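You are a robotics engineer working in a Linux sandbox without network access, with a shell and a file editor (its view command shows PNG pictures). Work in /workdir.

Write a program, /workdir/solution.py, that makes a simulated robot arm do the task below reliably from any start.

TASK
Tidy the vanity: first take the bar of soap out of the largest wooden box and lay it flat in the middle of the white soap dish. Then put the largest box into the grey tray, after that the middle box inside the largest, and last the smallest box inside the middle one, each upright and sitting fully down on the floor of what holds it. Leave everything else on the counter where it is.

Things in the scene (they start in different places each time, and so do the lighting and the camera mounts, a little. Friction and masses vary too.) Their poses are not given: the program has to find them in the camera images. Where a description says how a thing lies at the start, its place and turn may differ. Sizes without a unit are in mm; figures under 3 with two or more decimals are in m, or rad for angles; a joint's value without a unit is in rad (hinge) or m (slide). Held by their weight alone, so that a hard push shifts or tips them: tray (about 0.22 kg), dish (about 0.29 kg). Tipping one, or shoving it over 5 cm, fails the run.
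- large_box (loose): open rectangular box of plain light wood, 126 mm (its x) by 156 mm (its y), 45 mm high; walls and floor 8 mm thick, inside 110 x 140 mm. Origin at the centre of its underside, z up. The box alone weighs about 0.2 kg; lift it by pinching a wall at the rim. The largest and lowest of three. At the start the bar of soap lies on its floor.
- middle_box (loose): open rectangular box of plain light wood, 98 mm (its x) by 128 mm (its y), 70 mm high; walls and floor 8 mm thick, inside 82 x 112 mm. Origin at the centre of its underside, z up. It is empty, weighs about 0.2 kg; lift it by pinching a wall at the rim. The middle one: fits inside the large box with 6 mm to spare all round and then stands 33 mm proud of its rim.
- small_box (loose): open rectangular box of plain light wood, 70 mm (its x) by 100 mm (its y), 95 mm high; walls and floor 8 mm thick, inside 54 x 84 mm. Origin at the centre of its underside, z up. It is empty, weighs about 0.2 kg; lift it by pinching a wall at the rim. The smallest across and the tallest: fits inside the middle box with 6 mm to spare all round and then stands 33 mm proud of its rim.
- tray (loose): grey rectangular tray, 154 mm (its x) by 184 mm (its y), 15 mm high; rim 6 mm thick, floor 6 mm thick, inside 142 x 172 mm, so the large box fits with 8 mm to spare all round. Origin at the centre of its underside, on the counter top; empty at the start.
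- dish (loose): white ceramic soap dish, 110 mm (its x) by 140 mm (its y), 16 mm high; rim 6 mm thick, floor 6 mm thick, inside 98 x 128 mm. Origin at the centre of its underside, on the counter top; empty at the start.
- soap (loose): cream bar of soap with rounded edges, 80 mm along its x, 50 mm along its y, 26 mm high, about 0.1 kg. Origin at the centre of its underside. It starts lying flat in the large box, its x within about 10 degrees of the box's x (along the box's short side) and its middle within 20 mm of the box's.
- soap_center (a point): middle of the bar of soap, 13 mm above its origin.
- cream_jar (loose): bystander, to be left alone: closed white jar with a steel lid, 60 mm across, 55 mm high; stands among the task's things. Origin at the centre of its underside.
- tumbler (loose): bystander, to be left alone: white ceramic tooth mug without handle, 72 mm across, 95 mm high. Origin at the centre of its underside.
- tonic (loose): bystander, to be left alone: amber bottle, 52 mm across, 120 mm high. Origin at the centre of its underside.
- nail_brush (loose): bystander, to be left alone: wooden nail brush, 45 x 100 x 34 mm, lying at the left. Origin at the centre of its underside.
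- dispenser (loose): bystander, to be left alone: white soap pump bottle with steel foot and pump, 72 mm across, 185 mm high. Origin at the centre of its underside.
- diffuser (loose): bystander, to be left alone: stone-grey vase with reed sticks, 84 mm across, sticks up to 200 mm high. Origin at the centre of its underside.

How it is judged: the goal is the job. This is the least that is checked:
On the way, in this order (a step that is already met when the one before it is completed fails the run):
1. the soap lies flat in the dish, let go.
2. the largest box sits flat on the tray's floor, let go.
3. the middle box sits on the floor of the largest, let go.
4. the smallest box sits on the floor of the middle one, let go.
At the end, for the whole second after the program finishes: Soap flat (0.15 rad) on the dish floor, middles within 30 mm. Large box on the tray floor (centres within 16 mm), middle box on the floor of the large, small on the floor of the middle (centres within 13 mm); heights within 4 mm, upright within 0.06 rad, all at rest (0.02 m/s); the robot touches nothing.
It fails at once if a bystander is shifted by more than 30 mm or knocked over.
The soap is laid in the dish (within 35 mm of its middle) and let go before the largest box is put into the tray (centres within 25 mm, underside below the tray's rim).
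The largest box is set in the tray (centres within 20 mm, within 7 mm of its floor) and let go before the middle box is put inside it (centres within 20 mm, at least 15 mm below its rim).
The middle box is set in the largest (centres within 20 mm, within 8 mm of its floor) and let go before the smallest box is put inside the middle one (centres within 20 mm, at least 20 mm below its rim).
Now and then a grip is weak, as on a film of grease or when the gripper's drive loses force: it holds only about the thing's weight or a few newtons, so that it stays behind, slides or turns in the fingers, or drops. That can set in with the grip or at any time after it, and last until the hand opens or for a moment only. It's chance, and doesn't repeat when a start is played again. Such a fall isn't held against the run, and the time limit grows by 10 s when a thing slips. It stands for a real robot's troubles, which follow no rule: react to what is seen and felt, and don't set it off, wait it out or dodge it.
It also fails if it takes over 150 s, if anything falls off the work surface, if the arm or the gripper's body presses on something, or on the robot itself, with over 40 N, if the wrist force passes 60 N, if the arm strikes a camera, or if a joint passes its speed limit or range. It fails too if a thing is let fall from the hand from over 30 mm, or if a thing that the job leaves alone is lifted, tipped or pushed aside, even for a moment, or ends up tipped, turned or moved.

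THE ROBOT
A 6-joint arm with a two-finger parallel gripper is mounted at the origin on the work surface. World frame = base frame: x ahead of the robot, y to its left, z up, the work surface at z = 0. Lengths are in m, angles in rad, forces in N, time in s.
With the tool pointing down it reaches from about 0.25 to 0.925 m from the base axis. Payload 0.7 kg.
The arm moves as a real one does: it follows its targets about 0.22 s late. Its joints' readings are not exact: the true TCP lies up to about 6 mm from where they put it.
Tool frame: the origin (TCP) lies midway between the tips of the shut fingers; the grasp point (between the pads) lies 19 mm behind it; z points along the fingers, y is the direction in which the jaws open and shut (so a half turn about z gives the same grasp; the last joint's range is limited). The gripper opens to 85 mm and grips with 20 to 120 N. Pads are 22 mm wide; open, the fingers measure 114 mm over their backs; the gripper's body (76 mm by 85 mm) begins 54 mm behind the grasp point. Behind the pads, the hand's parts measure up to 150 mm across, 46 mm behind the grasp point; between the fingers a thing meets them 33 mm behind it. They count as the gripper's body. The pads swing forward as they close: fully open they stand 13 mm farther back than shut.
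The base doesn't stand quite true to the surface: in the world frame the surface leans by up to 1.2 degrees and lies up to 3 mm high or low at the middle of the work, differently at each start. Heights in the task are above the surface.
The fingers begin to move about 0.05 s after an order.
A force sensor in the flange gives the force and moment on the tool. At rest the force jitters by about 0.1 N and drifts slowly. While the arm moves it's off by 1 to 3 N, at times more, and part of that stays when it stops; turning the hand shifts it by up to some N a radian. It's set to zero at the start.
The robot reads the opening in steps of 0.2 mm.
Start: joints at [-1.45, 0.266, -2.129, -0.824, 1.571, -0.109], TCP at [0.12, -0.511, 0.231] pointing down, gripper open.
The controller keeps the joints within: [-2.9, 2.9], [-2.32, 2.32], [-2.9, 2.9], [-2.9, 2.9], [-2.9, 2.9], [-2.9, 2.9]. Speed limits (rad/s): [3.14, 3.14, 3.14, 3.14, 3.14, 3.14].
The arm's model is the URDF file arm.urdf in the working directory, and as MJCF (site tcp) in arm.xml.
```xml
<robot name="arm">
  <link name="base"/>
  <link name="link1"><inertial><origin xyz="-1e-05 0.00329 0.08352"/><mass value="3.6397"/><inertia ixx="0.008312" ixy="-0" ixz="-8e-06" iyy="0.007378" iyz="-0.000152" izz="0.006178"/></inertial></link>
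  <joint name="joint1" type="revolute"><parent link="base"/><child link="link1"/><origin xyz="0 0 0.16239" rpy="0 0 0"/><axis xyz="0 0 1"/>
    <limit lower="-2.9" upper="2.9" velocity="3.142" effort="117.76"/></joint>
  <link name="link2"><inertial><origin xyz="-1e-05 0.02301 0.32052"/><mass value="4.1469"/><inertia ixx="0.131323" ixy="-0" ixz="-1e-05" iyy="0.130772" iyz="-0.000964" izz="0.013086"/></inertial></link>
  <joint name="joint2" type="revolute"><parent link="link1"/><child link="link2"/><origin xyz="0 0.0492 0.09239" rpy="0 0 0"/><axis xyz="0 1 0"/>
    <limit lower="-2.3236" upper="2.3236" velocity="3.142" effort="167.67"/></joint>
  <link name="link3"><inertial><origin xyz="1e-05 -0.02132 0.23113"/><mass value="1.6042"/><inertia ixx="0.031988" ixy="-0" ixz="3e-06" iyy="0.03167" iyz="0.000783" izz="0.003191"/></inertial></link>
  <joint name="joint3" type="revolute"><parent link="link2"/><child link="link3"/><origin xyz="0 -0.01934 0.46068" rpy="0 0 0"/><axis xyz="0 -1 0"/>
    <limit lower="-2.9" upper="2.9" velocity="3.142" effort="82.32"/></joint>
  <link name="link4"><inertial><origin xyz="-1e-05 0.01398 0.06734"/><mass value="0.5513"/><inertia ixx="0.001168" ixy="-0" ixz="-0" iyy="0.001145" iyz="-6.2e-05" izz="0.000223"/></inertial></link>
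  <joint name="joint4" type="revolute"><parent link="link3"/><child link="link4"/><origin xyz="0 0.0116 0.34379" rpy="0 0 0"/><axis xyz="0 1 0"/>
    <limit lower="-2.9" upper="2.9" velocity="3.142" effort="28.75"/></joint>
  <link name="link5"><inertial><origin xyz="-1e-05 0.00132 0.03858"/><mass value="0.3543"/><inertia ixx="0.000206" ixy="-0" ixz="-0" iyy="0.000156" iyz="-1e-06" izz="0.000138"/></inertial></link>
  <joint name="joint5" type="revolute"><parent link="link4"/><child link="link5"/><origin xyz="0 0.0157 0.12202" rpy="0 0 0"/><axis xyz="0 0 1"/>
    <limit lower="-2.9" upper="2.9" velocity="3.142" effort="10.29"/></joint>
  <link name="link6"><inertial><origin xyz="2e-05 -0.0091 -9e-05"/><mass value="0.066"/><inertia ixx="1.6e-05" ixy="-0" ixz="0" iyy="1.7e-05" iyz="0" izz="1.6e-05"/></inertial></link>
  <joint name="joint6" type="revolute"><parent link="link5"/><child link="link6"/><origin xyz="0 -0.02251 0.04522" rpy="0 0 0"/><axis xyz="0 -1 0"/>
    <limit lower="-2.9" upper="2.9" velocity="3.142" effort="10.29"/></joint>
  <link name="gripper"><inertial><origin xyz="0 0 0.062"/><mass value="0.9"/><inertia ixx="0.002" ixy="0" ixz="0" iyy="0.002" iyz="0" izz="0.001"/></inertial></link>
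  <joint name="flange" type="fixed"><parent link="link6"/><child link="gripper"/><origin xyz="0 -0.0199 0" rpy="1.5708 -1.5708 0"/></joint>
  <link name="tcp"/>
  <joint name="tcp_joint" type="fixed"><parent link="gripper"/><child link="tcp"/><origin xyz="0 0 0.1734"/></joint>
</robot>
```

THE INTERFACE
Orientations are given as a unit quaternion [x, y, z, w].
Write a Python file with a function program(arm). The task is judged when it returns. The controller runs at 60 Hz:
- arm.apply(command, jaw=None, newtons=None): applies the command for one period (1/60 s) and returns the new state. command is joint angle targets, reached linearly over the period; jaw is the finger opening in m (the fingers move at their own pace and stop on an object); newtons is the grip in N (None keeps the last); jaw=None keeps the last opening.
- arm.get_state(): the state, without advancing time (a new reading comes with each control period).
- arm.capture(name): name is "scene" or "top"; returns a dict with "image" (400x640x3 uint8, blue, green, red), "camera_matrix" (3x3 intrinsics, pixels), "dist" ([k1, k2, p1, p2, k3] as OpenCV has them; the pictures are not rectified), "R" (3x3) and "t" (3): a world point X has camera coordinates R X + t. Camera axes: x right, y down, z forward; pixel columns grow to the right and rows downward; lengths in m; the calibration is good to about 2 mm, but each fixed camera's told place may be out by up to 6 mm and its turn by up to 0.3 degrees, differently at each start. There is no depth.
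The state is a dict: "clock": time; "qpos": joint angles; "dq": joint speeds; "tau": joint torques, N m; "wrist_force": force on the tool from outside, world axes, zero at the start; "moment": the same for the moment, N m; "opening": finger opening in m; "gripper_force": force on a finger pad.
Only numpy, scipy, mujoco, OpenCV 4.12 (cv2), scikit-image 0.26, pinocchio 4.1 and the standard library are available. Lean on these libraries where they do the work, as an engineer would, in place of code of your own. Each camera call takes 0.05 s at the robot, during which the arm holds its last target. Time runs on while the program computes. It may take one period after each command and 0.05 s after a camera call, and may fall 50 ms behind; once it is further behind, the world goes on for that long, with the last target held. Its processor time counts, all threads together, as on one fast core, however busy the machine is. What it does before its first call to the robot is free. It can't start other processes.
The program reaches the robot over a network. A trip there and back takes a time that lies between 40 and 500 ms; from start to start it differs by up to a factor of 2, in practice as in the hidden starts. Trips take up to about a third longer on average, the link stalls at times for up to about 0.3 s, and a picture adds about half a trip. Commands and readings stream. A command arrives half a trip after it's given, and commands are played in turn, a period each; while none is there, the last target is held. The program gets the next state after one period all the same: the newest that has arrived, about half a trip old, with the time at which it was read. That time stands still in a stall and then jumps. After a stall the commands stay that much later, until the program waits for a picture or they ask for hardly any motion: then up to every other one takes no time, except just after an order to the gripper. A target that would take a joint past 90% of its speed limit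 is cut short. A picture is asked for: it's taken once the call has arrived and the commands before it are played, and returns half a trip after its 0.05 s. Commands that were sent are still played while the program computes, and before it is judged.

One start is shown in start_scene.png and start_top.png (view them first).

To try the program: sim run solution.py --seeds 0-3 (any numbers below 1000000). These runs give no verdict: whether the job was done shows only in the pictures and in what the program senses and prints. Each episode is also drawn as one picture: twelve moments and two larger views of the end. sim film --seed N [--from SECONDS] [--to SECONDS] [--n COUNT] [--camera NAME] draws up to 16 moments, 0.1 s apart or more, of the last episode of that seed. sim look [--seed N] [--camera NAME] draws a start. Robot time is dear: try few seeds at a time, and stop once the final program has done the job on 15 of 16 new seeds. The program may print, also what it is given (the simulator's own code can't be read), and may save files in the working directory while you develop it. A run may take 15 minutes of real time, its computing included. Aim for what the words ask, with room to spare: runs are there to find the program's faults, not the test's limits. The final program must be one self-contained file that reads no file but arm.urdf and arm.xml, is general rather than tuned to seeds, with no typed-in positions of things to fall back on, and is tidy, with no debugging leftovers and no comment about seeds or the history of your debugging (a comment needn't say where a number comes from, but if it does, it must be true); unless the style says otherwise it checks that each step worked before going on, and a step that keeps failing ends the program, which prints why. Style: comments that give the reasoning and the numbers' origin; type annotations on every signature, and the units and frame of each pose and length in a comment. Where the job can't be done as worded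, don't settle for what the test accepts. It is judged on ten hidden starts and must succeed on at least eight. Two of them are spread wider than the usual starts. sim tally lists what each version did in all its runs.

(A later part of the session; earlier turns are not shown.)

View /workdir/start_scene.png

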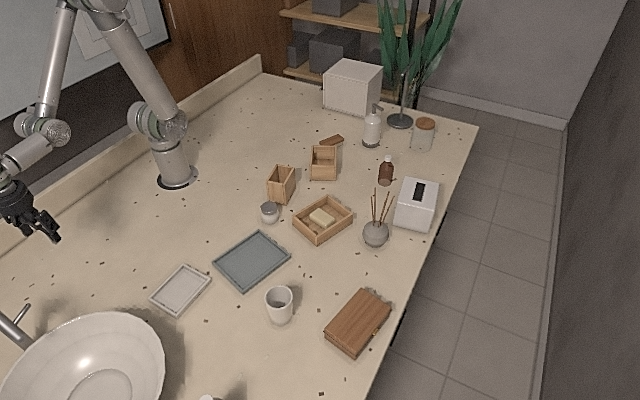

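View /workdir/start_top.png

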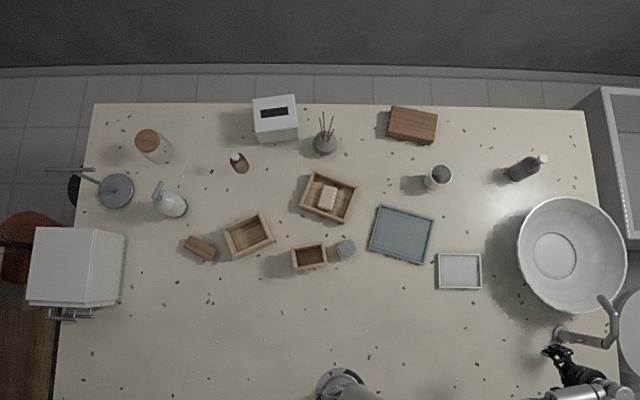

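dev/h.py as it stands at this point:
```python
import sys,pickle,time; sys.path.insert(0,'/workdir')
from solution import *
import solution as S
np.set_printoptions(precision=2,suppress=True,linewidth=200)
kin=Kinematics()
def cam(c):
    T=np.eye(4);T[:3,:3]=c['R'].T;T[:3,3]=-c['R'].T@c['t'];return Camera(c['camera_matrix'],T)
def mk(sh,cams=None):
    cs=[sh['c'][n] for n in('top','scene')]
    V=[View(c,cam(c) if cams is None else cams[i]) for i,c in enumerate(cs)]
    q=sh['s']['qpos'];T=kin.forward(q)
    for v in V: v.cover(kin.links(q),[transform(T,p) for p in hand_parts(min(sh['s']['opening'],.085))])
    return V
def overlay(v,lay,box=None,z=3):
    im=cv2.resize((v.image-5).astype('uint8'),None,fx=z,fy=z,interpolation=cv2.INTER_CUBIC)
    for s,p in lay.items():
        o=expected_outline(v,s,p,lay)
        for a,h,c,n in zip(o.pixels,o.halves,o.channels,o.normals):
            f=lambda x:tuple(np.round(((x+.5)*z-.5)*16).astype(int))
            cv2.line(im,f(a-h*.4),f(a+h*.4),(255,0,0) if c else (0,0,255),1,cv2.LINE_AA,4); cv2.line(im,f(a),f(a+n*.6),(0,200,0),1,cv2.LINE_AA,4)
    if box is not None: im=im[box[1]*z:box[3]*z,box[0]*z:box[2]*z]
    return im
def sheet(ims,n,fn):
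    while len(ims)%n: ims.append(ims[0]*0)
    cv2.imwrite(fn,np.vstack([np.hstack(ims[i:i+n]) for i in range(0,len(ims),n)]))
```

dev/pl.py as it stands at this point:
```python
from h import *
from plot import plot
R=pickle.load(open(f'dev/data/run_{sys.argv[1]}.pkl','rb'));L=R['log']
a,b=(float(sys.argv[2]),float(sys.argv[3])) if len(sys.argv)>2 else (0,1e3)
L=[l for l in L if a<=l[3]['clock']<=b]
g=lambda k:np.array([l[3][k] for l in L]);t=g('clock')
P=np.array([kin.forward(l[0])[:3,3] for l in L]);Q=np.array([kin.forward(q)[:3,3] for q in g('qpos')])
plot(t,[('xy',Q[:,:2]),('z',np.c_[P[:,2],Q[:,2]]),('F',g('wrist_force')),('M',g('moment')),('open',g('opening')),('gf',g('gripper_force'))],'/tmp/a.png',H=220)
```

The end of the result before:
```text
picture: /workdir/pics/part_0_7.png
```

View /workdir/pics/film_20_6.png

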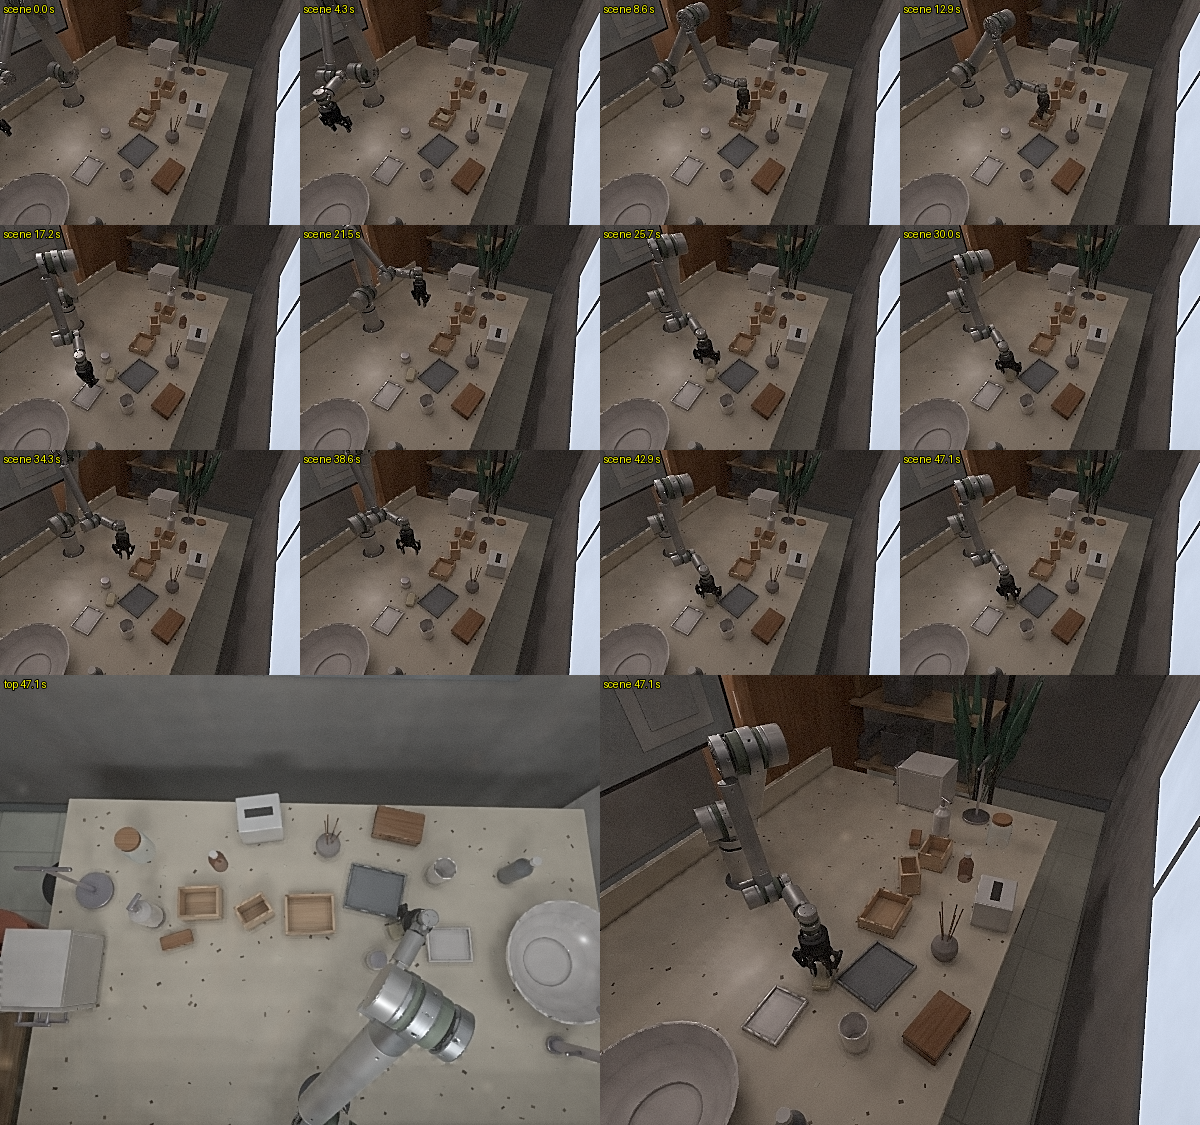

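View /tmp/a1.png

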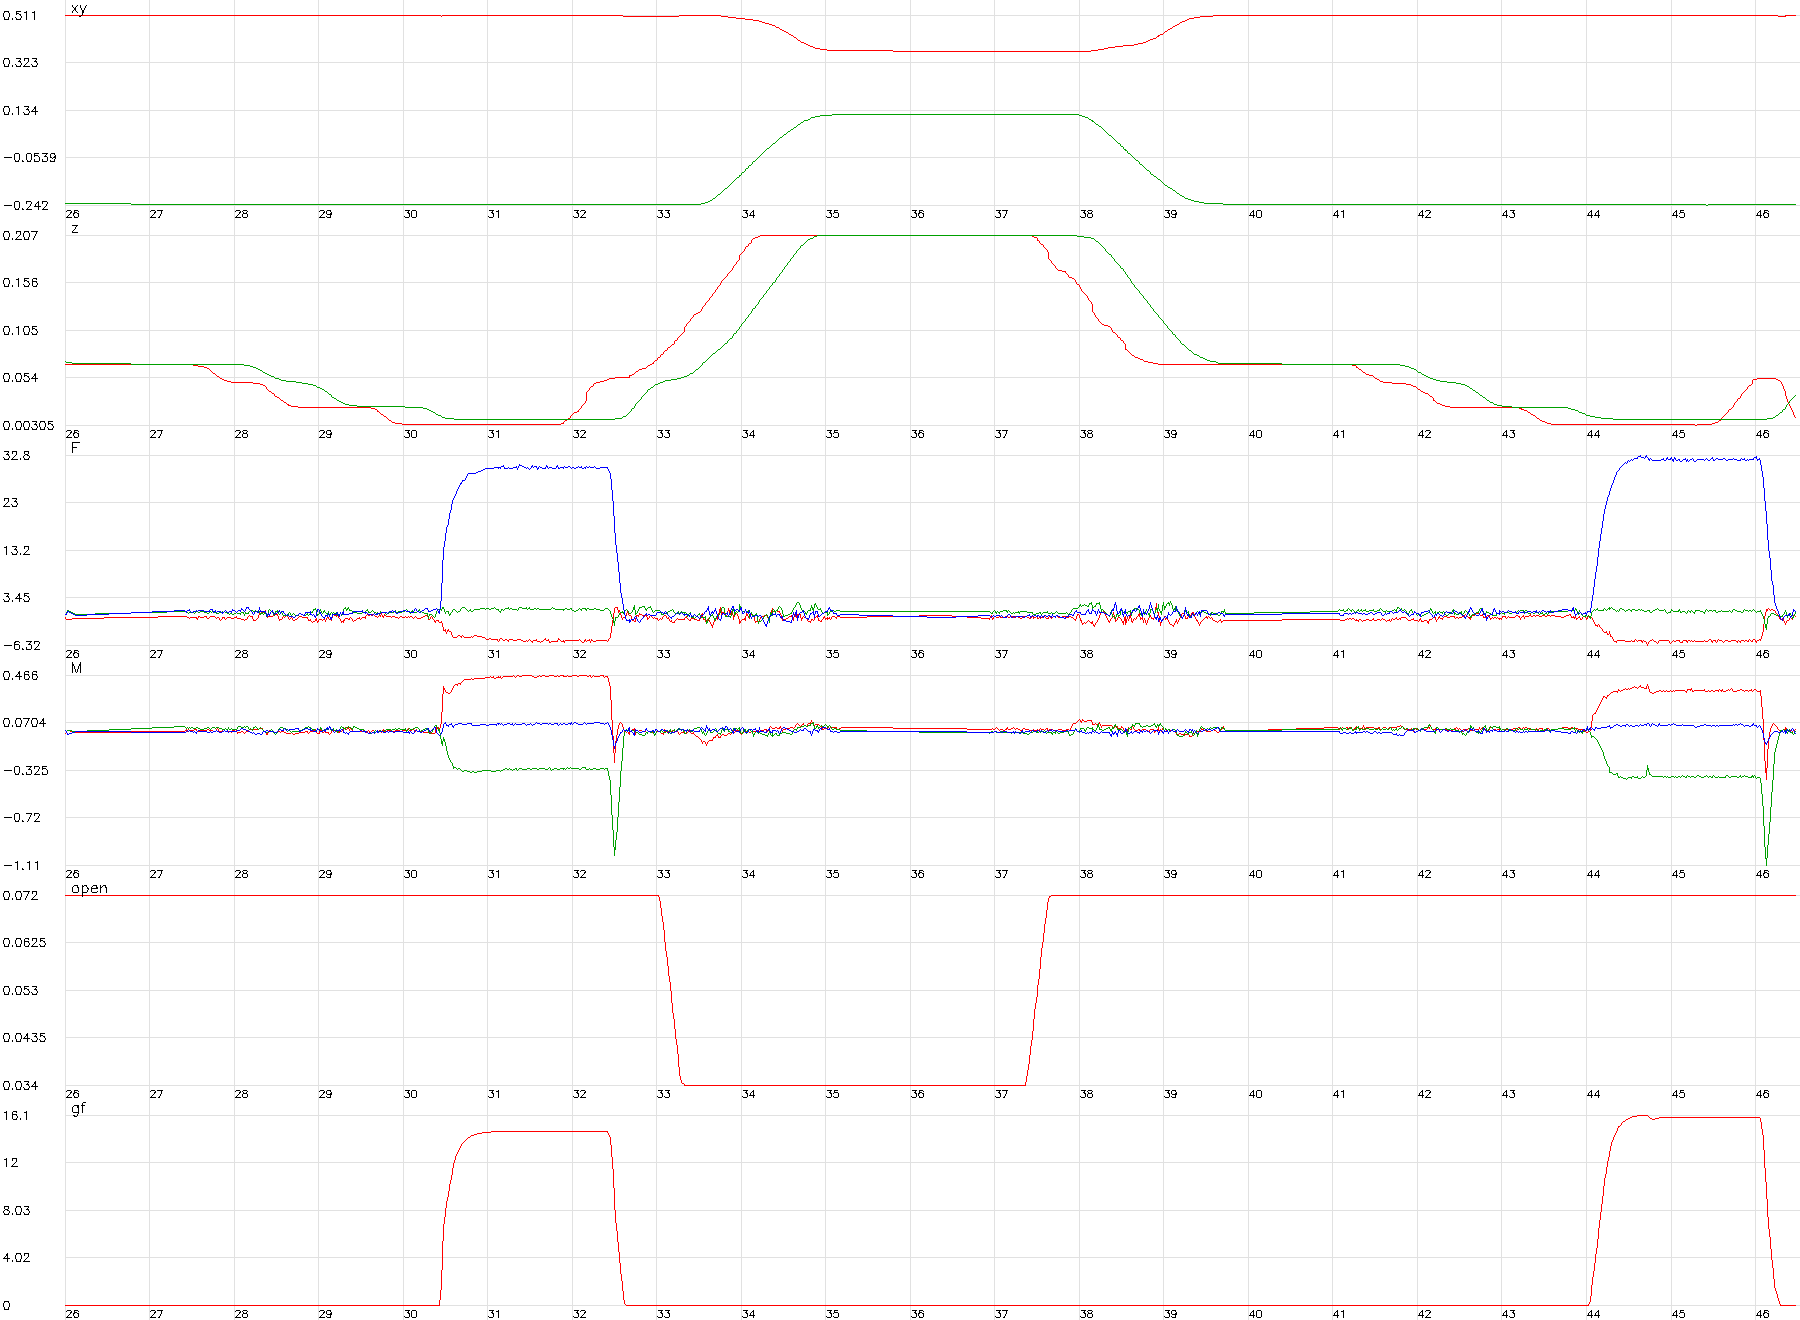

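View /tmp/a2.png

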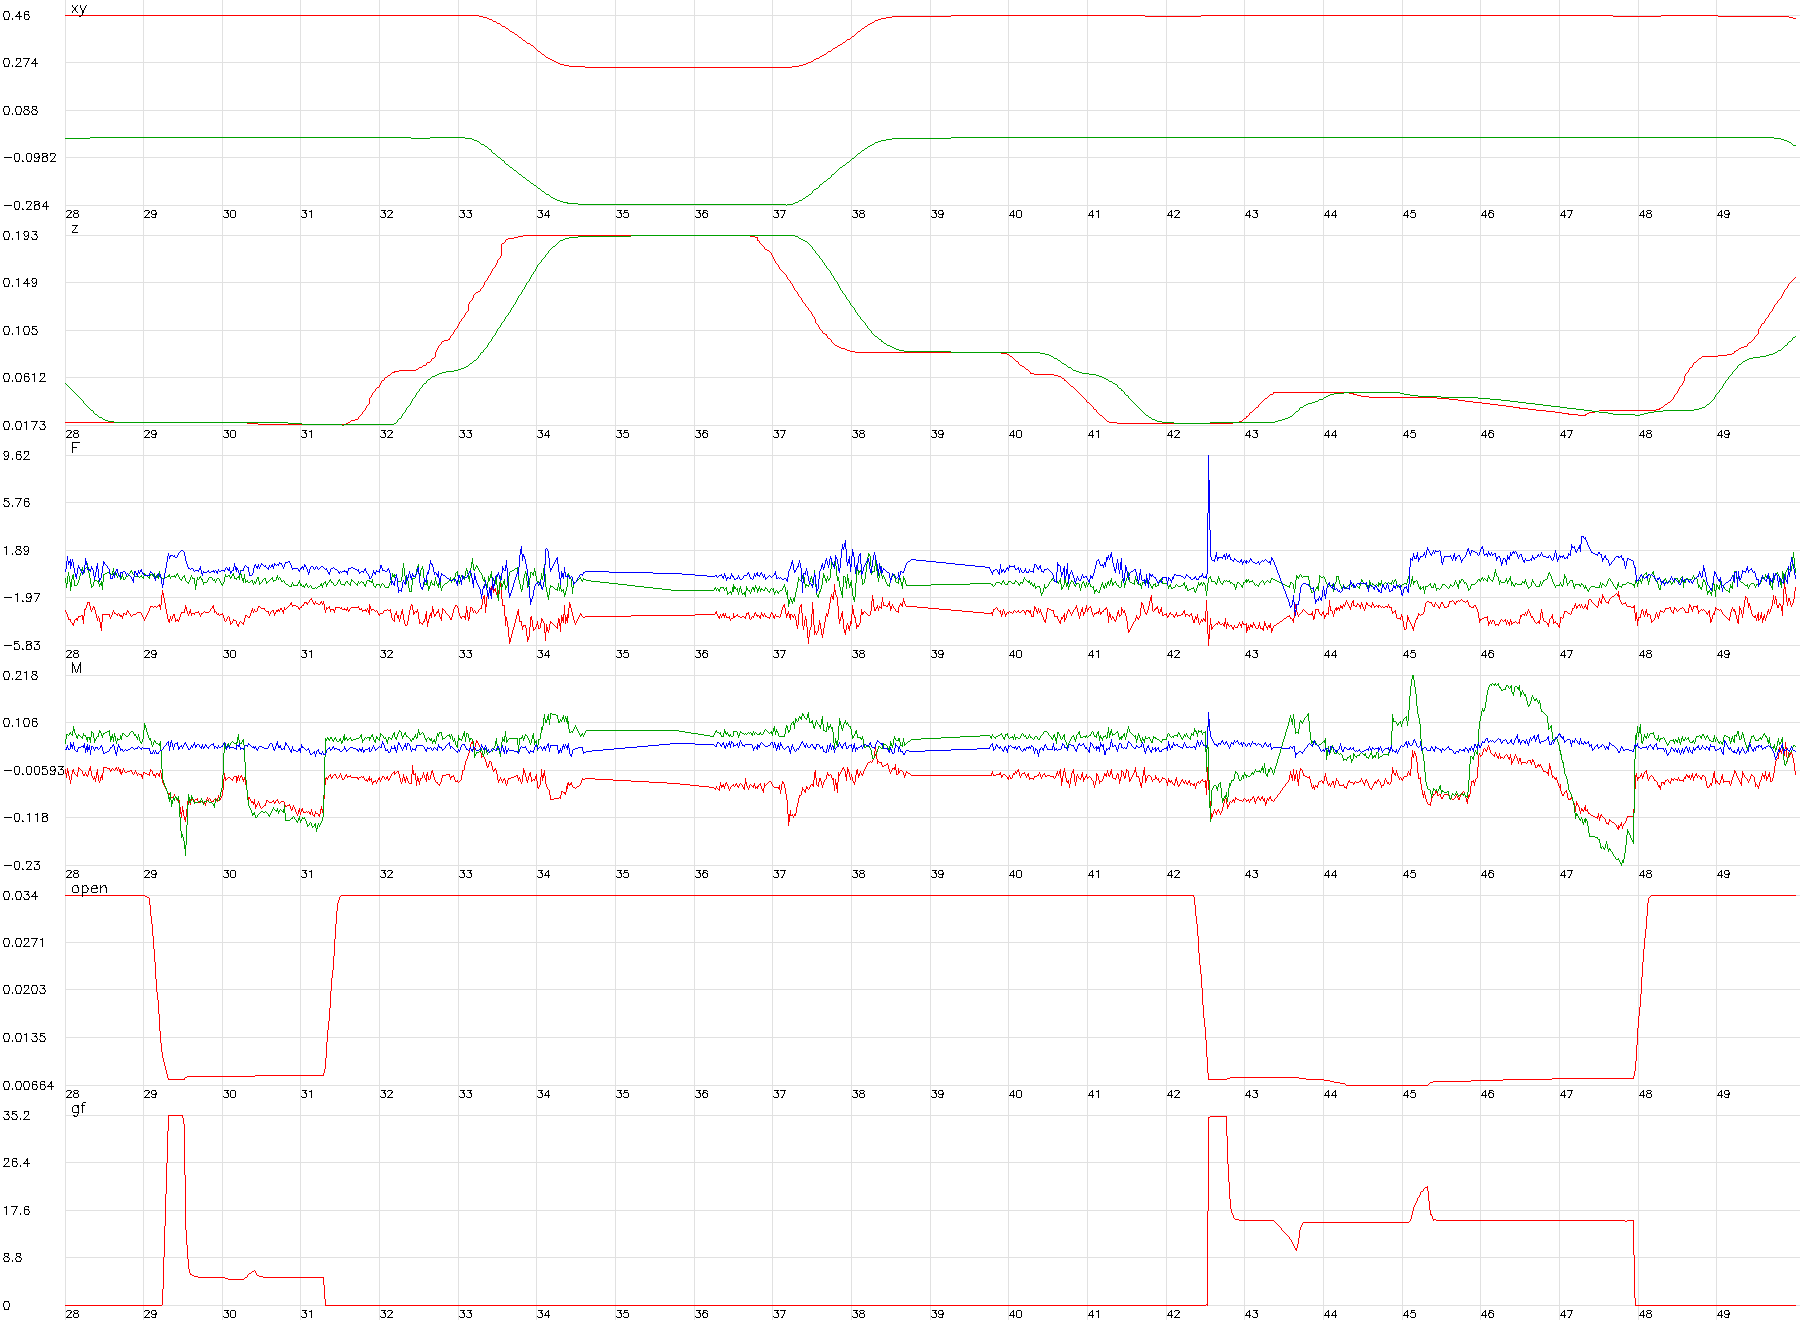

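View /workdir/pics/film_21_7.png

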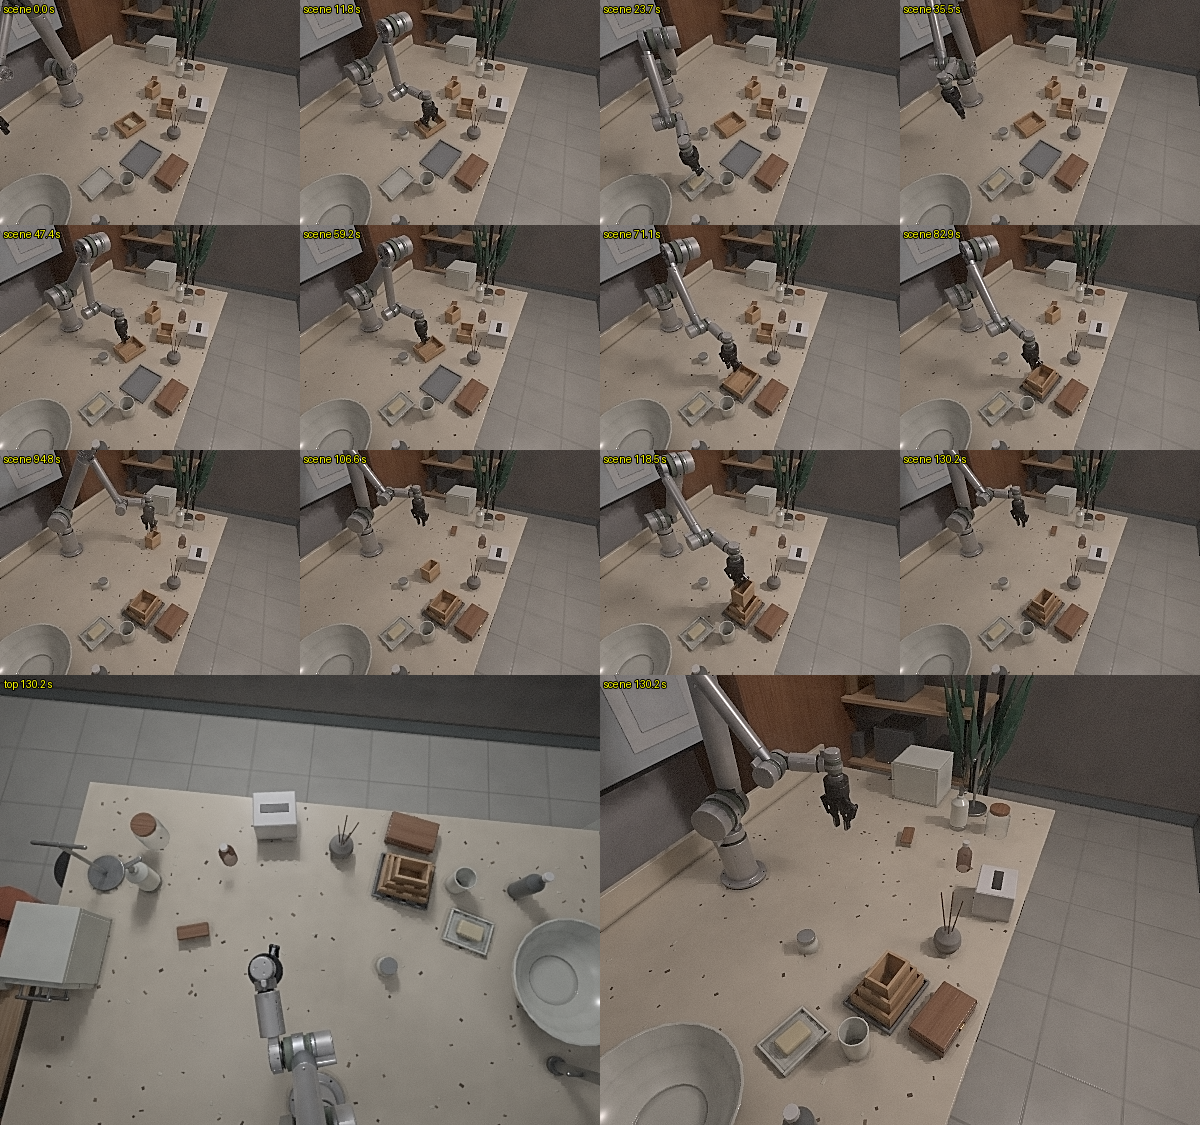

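View /tmp/b.png

```bash
cd /workdir; cat > dev/rp.py <<'E'
# replay helpers: rebuild the calibrated cameras of a logged run and any of its views
from h import *
class A:
    def __init__(s,R): s.R=R;s.k=0
    def get_state(s): return s.R['log'][0][3]
    def apply(s,*a,**k): L=s.R['log'];return L[min(s.R['shots'][2*s.k][0],len(L)-1)][3]
    def capture(s,n): return s.R['shots'][2*s.k+(n=='scene')][2]
def load(name):
    R=pickle.load(open(f'/workdir/dev/data/run_{name}.pkl','rb'));a=A(R);j=Job(a)
    if hasattr(S,'JOB'): S.JOB.append(j)
    j.survey();return j
SH={s.name:s for s in(SOAP,DISH,TRAY,LARGE,MIDDLE,SMALL)}
def at(j,k):
    a=j.robot.arm;a.k=k;j.robot.settle=lambda *x:None
    j.layout={SH[n]:p for n,p in a.R['shots'][2*k][3].items()}
    return j.look()
def crop(v,lay,p,r=35,z=6):
    u,w=v.camera.project(p[:3,3]+[0,0,.02]).astype(int);return overlay(v,lay,(u-r,w-r,u+r,w+r),z)
E
cat > dev/t7.py <<'E'
from rp import *
ims=[]
for n,k in(('841b8',2),('7b1f9',3),('b2c1c',3),('c1508',3)):
    j=load(n);V=at(j,k)
    f=find_fallen(V,SOAP,j.layout[SOAP],j.layout);j.layout[SOAP]=f.pose;print(f.pose[:3,3]*1e3)
    for v in V:
        ims+=[crop(v,j.layout,f.pose,25,8)]
        u,w=v.camera.project(f.pose[:3,3]+[0,0,.02]).astype(int)
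        ims+=[cv2.cvtColor(cv2.resize(np.clip(v.channels[1]*600+110,0,255).astype('uint8')[w-25:w+25,u-25:u+25],None,fx=8,fy=8,interpolation=0),8)]
sheet(ims,4,'/tmp/a.png')
j=load('c9aaf');ims=[]
for k in range(9,13):
    V=at(j,k)
    ims+=[crop(v,j.layout,j.layout[TRAY],45,5) for v in V]
sheet(ims,4,'/tmp/c.png')
E
python dev/t7.py
```

View /tmp/a.png

View /tmp/c.png

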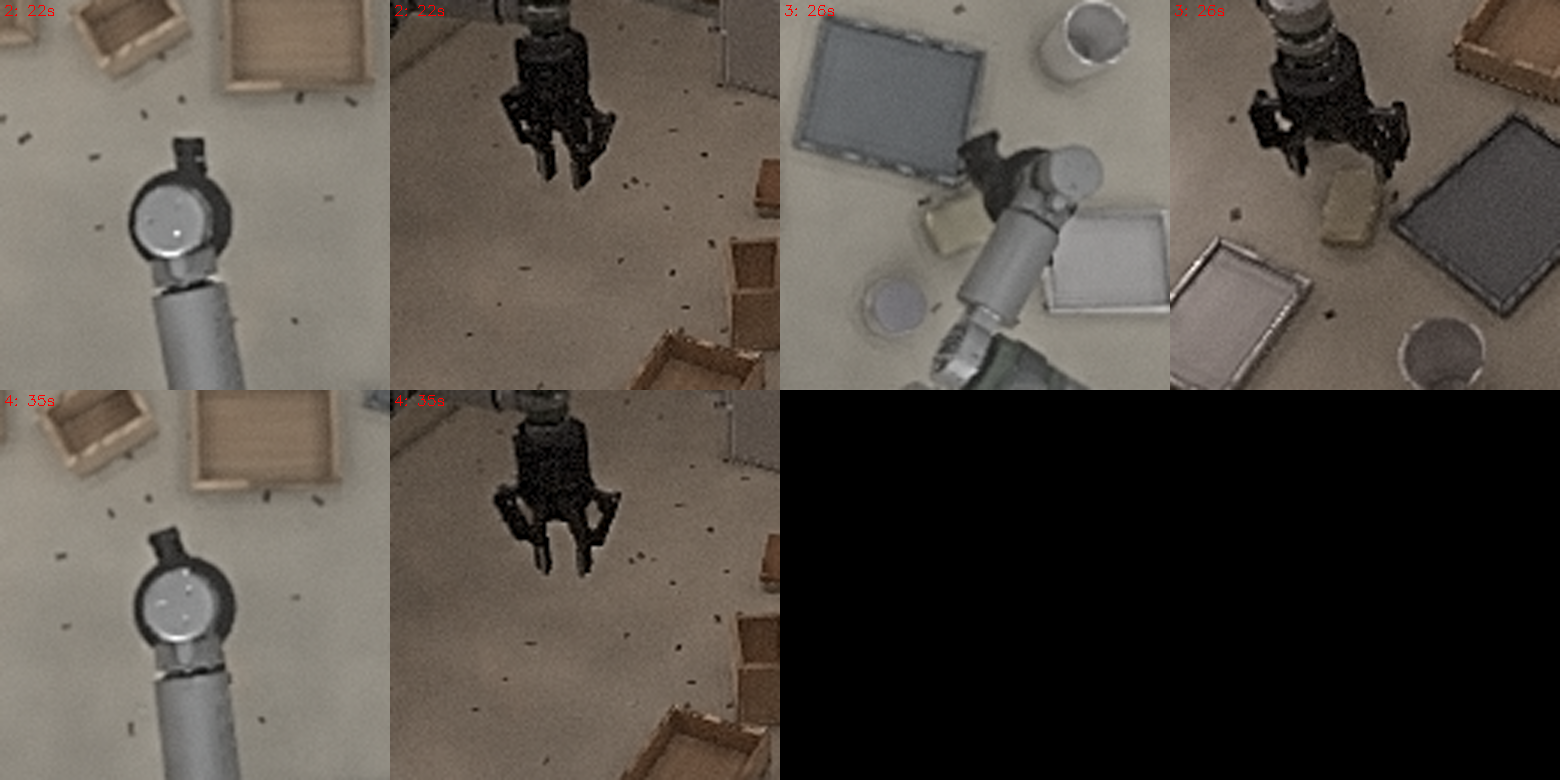

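```text
[ 506.18 -240.3    -7.04]
[ 410.54 -415.29   13.28]
[ 638.64 -139.19   -2.59]
[621.34 -48.06  12.04]
```

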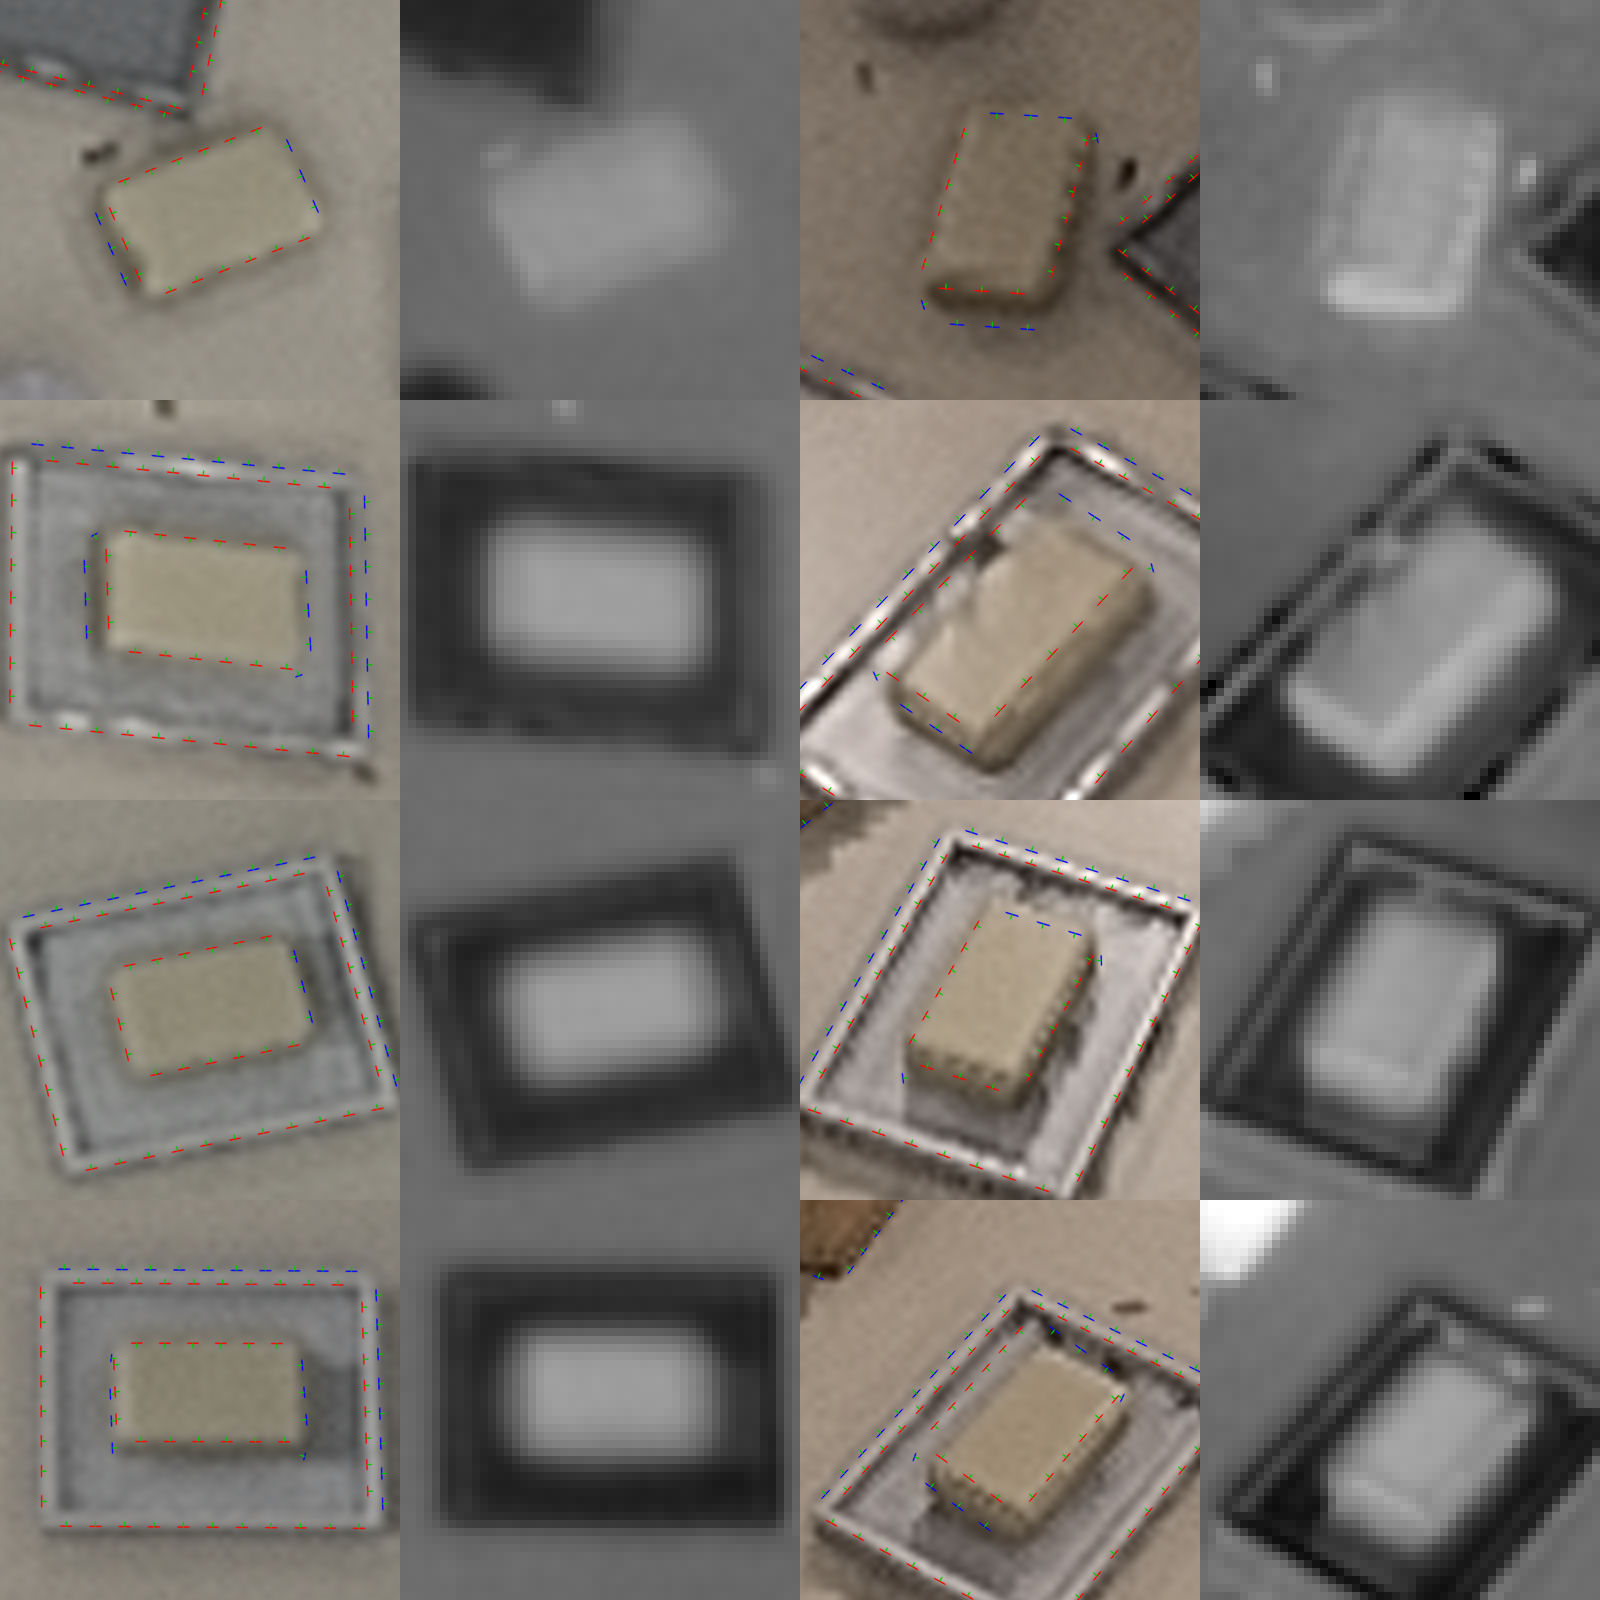

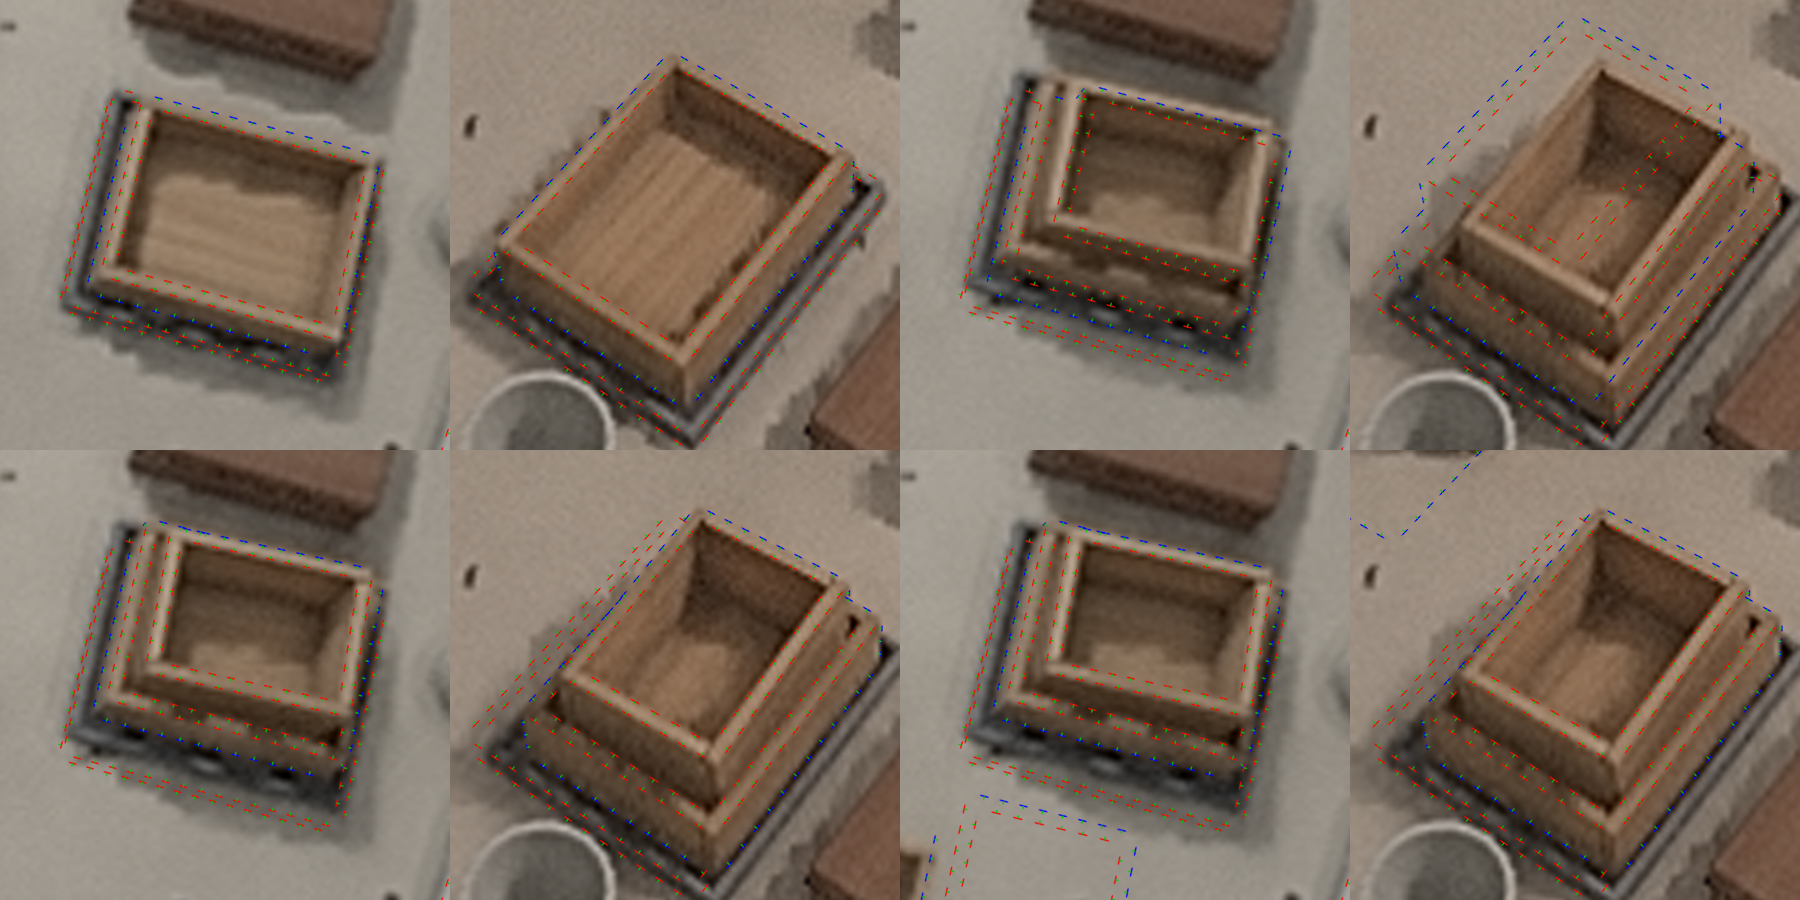

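View /workdir/pics/part_0_7.png

```bash
cd /workdir; python dev/pl.py c9aaf 79 87
```

View /tmp/a.png

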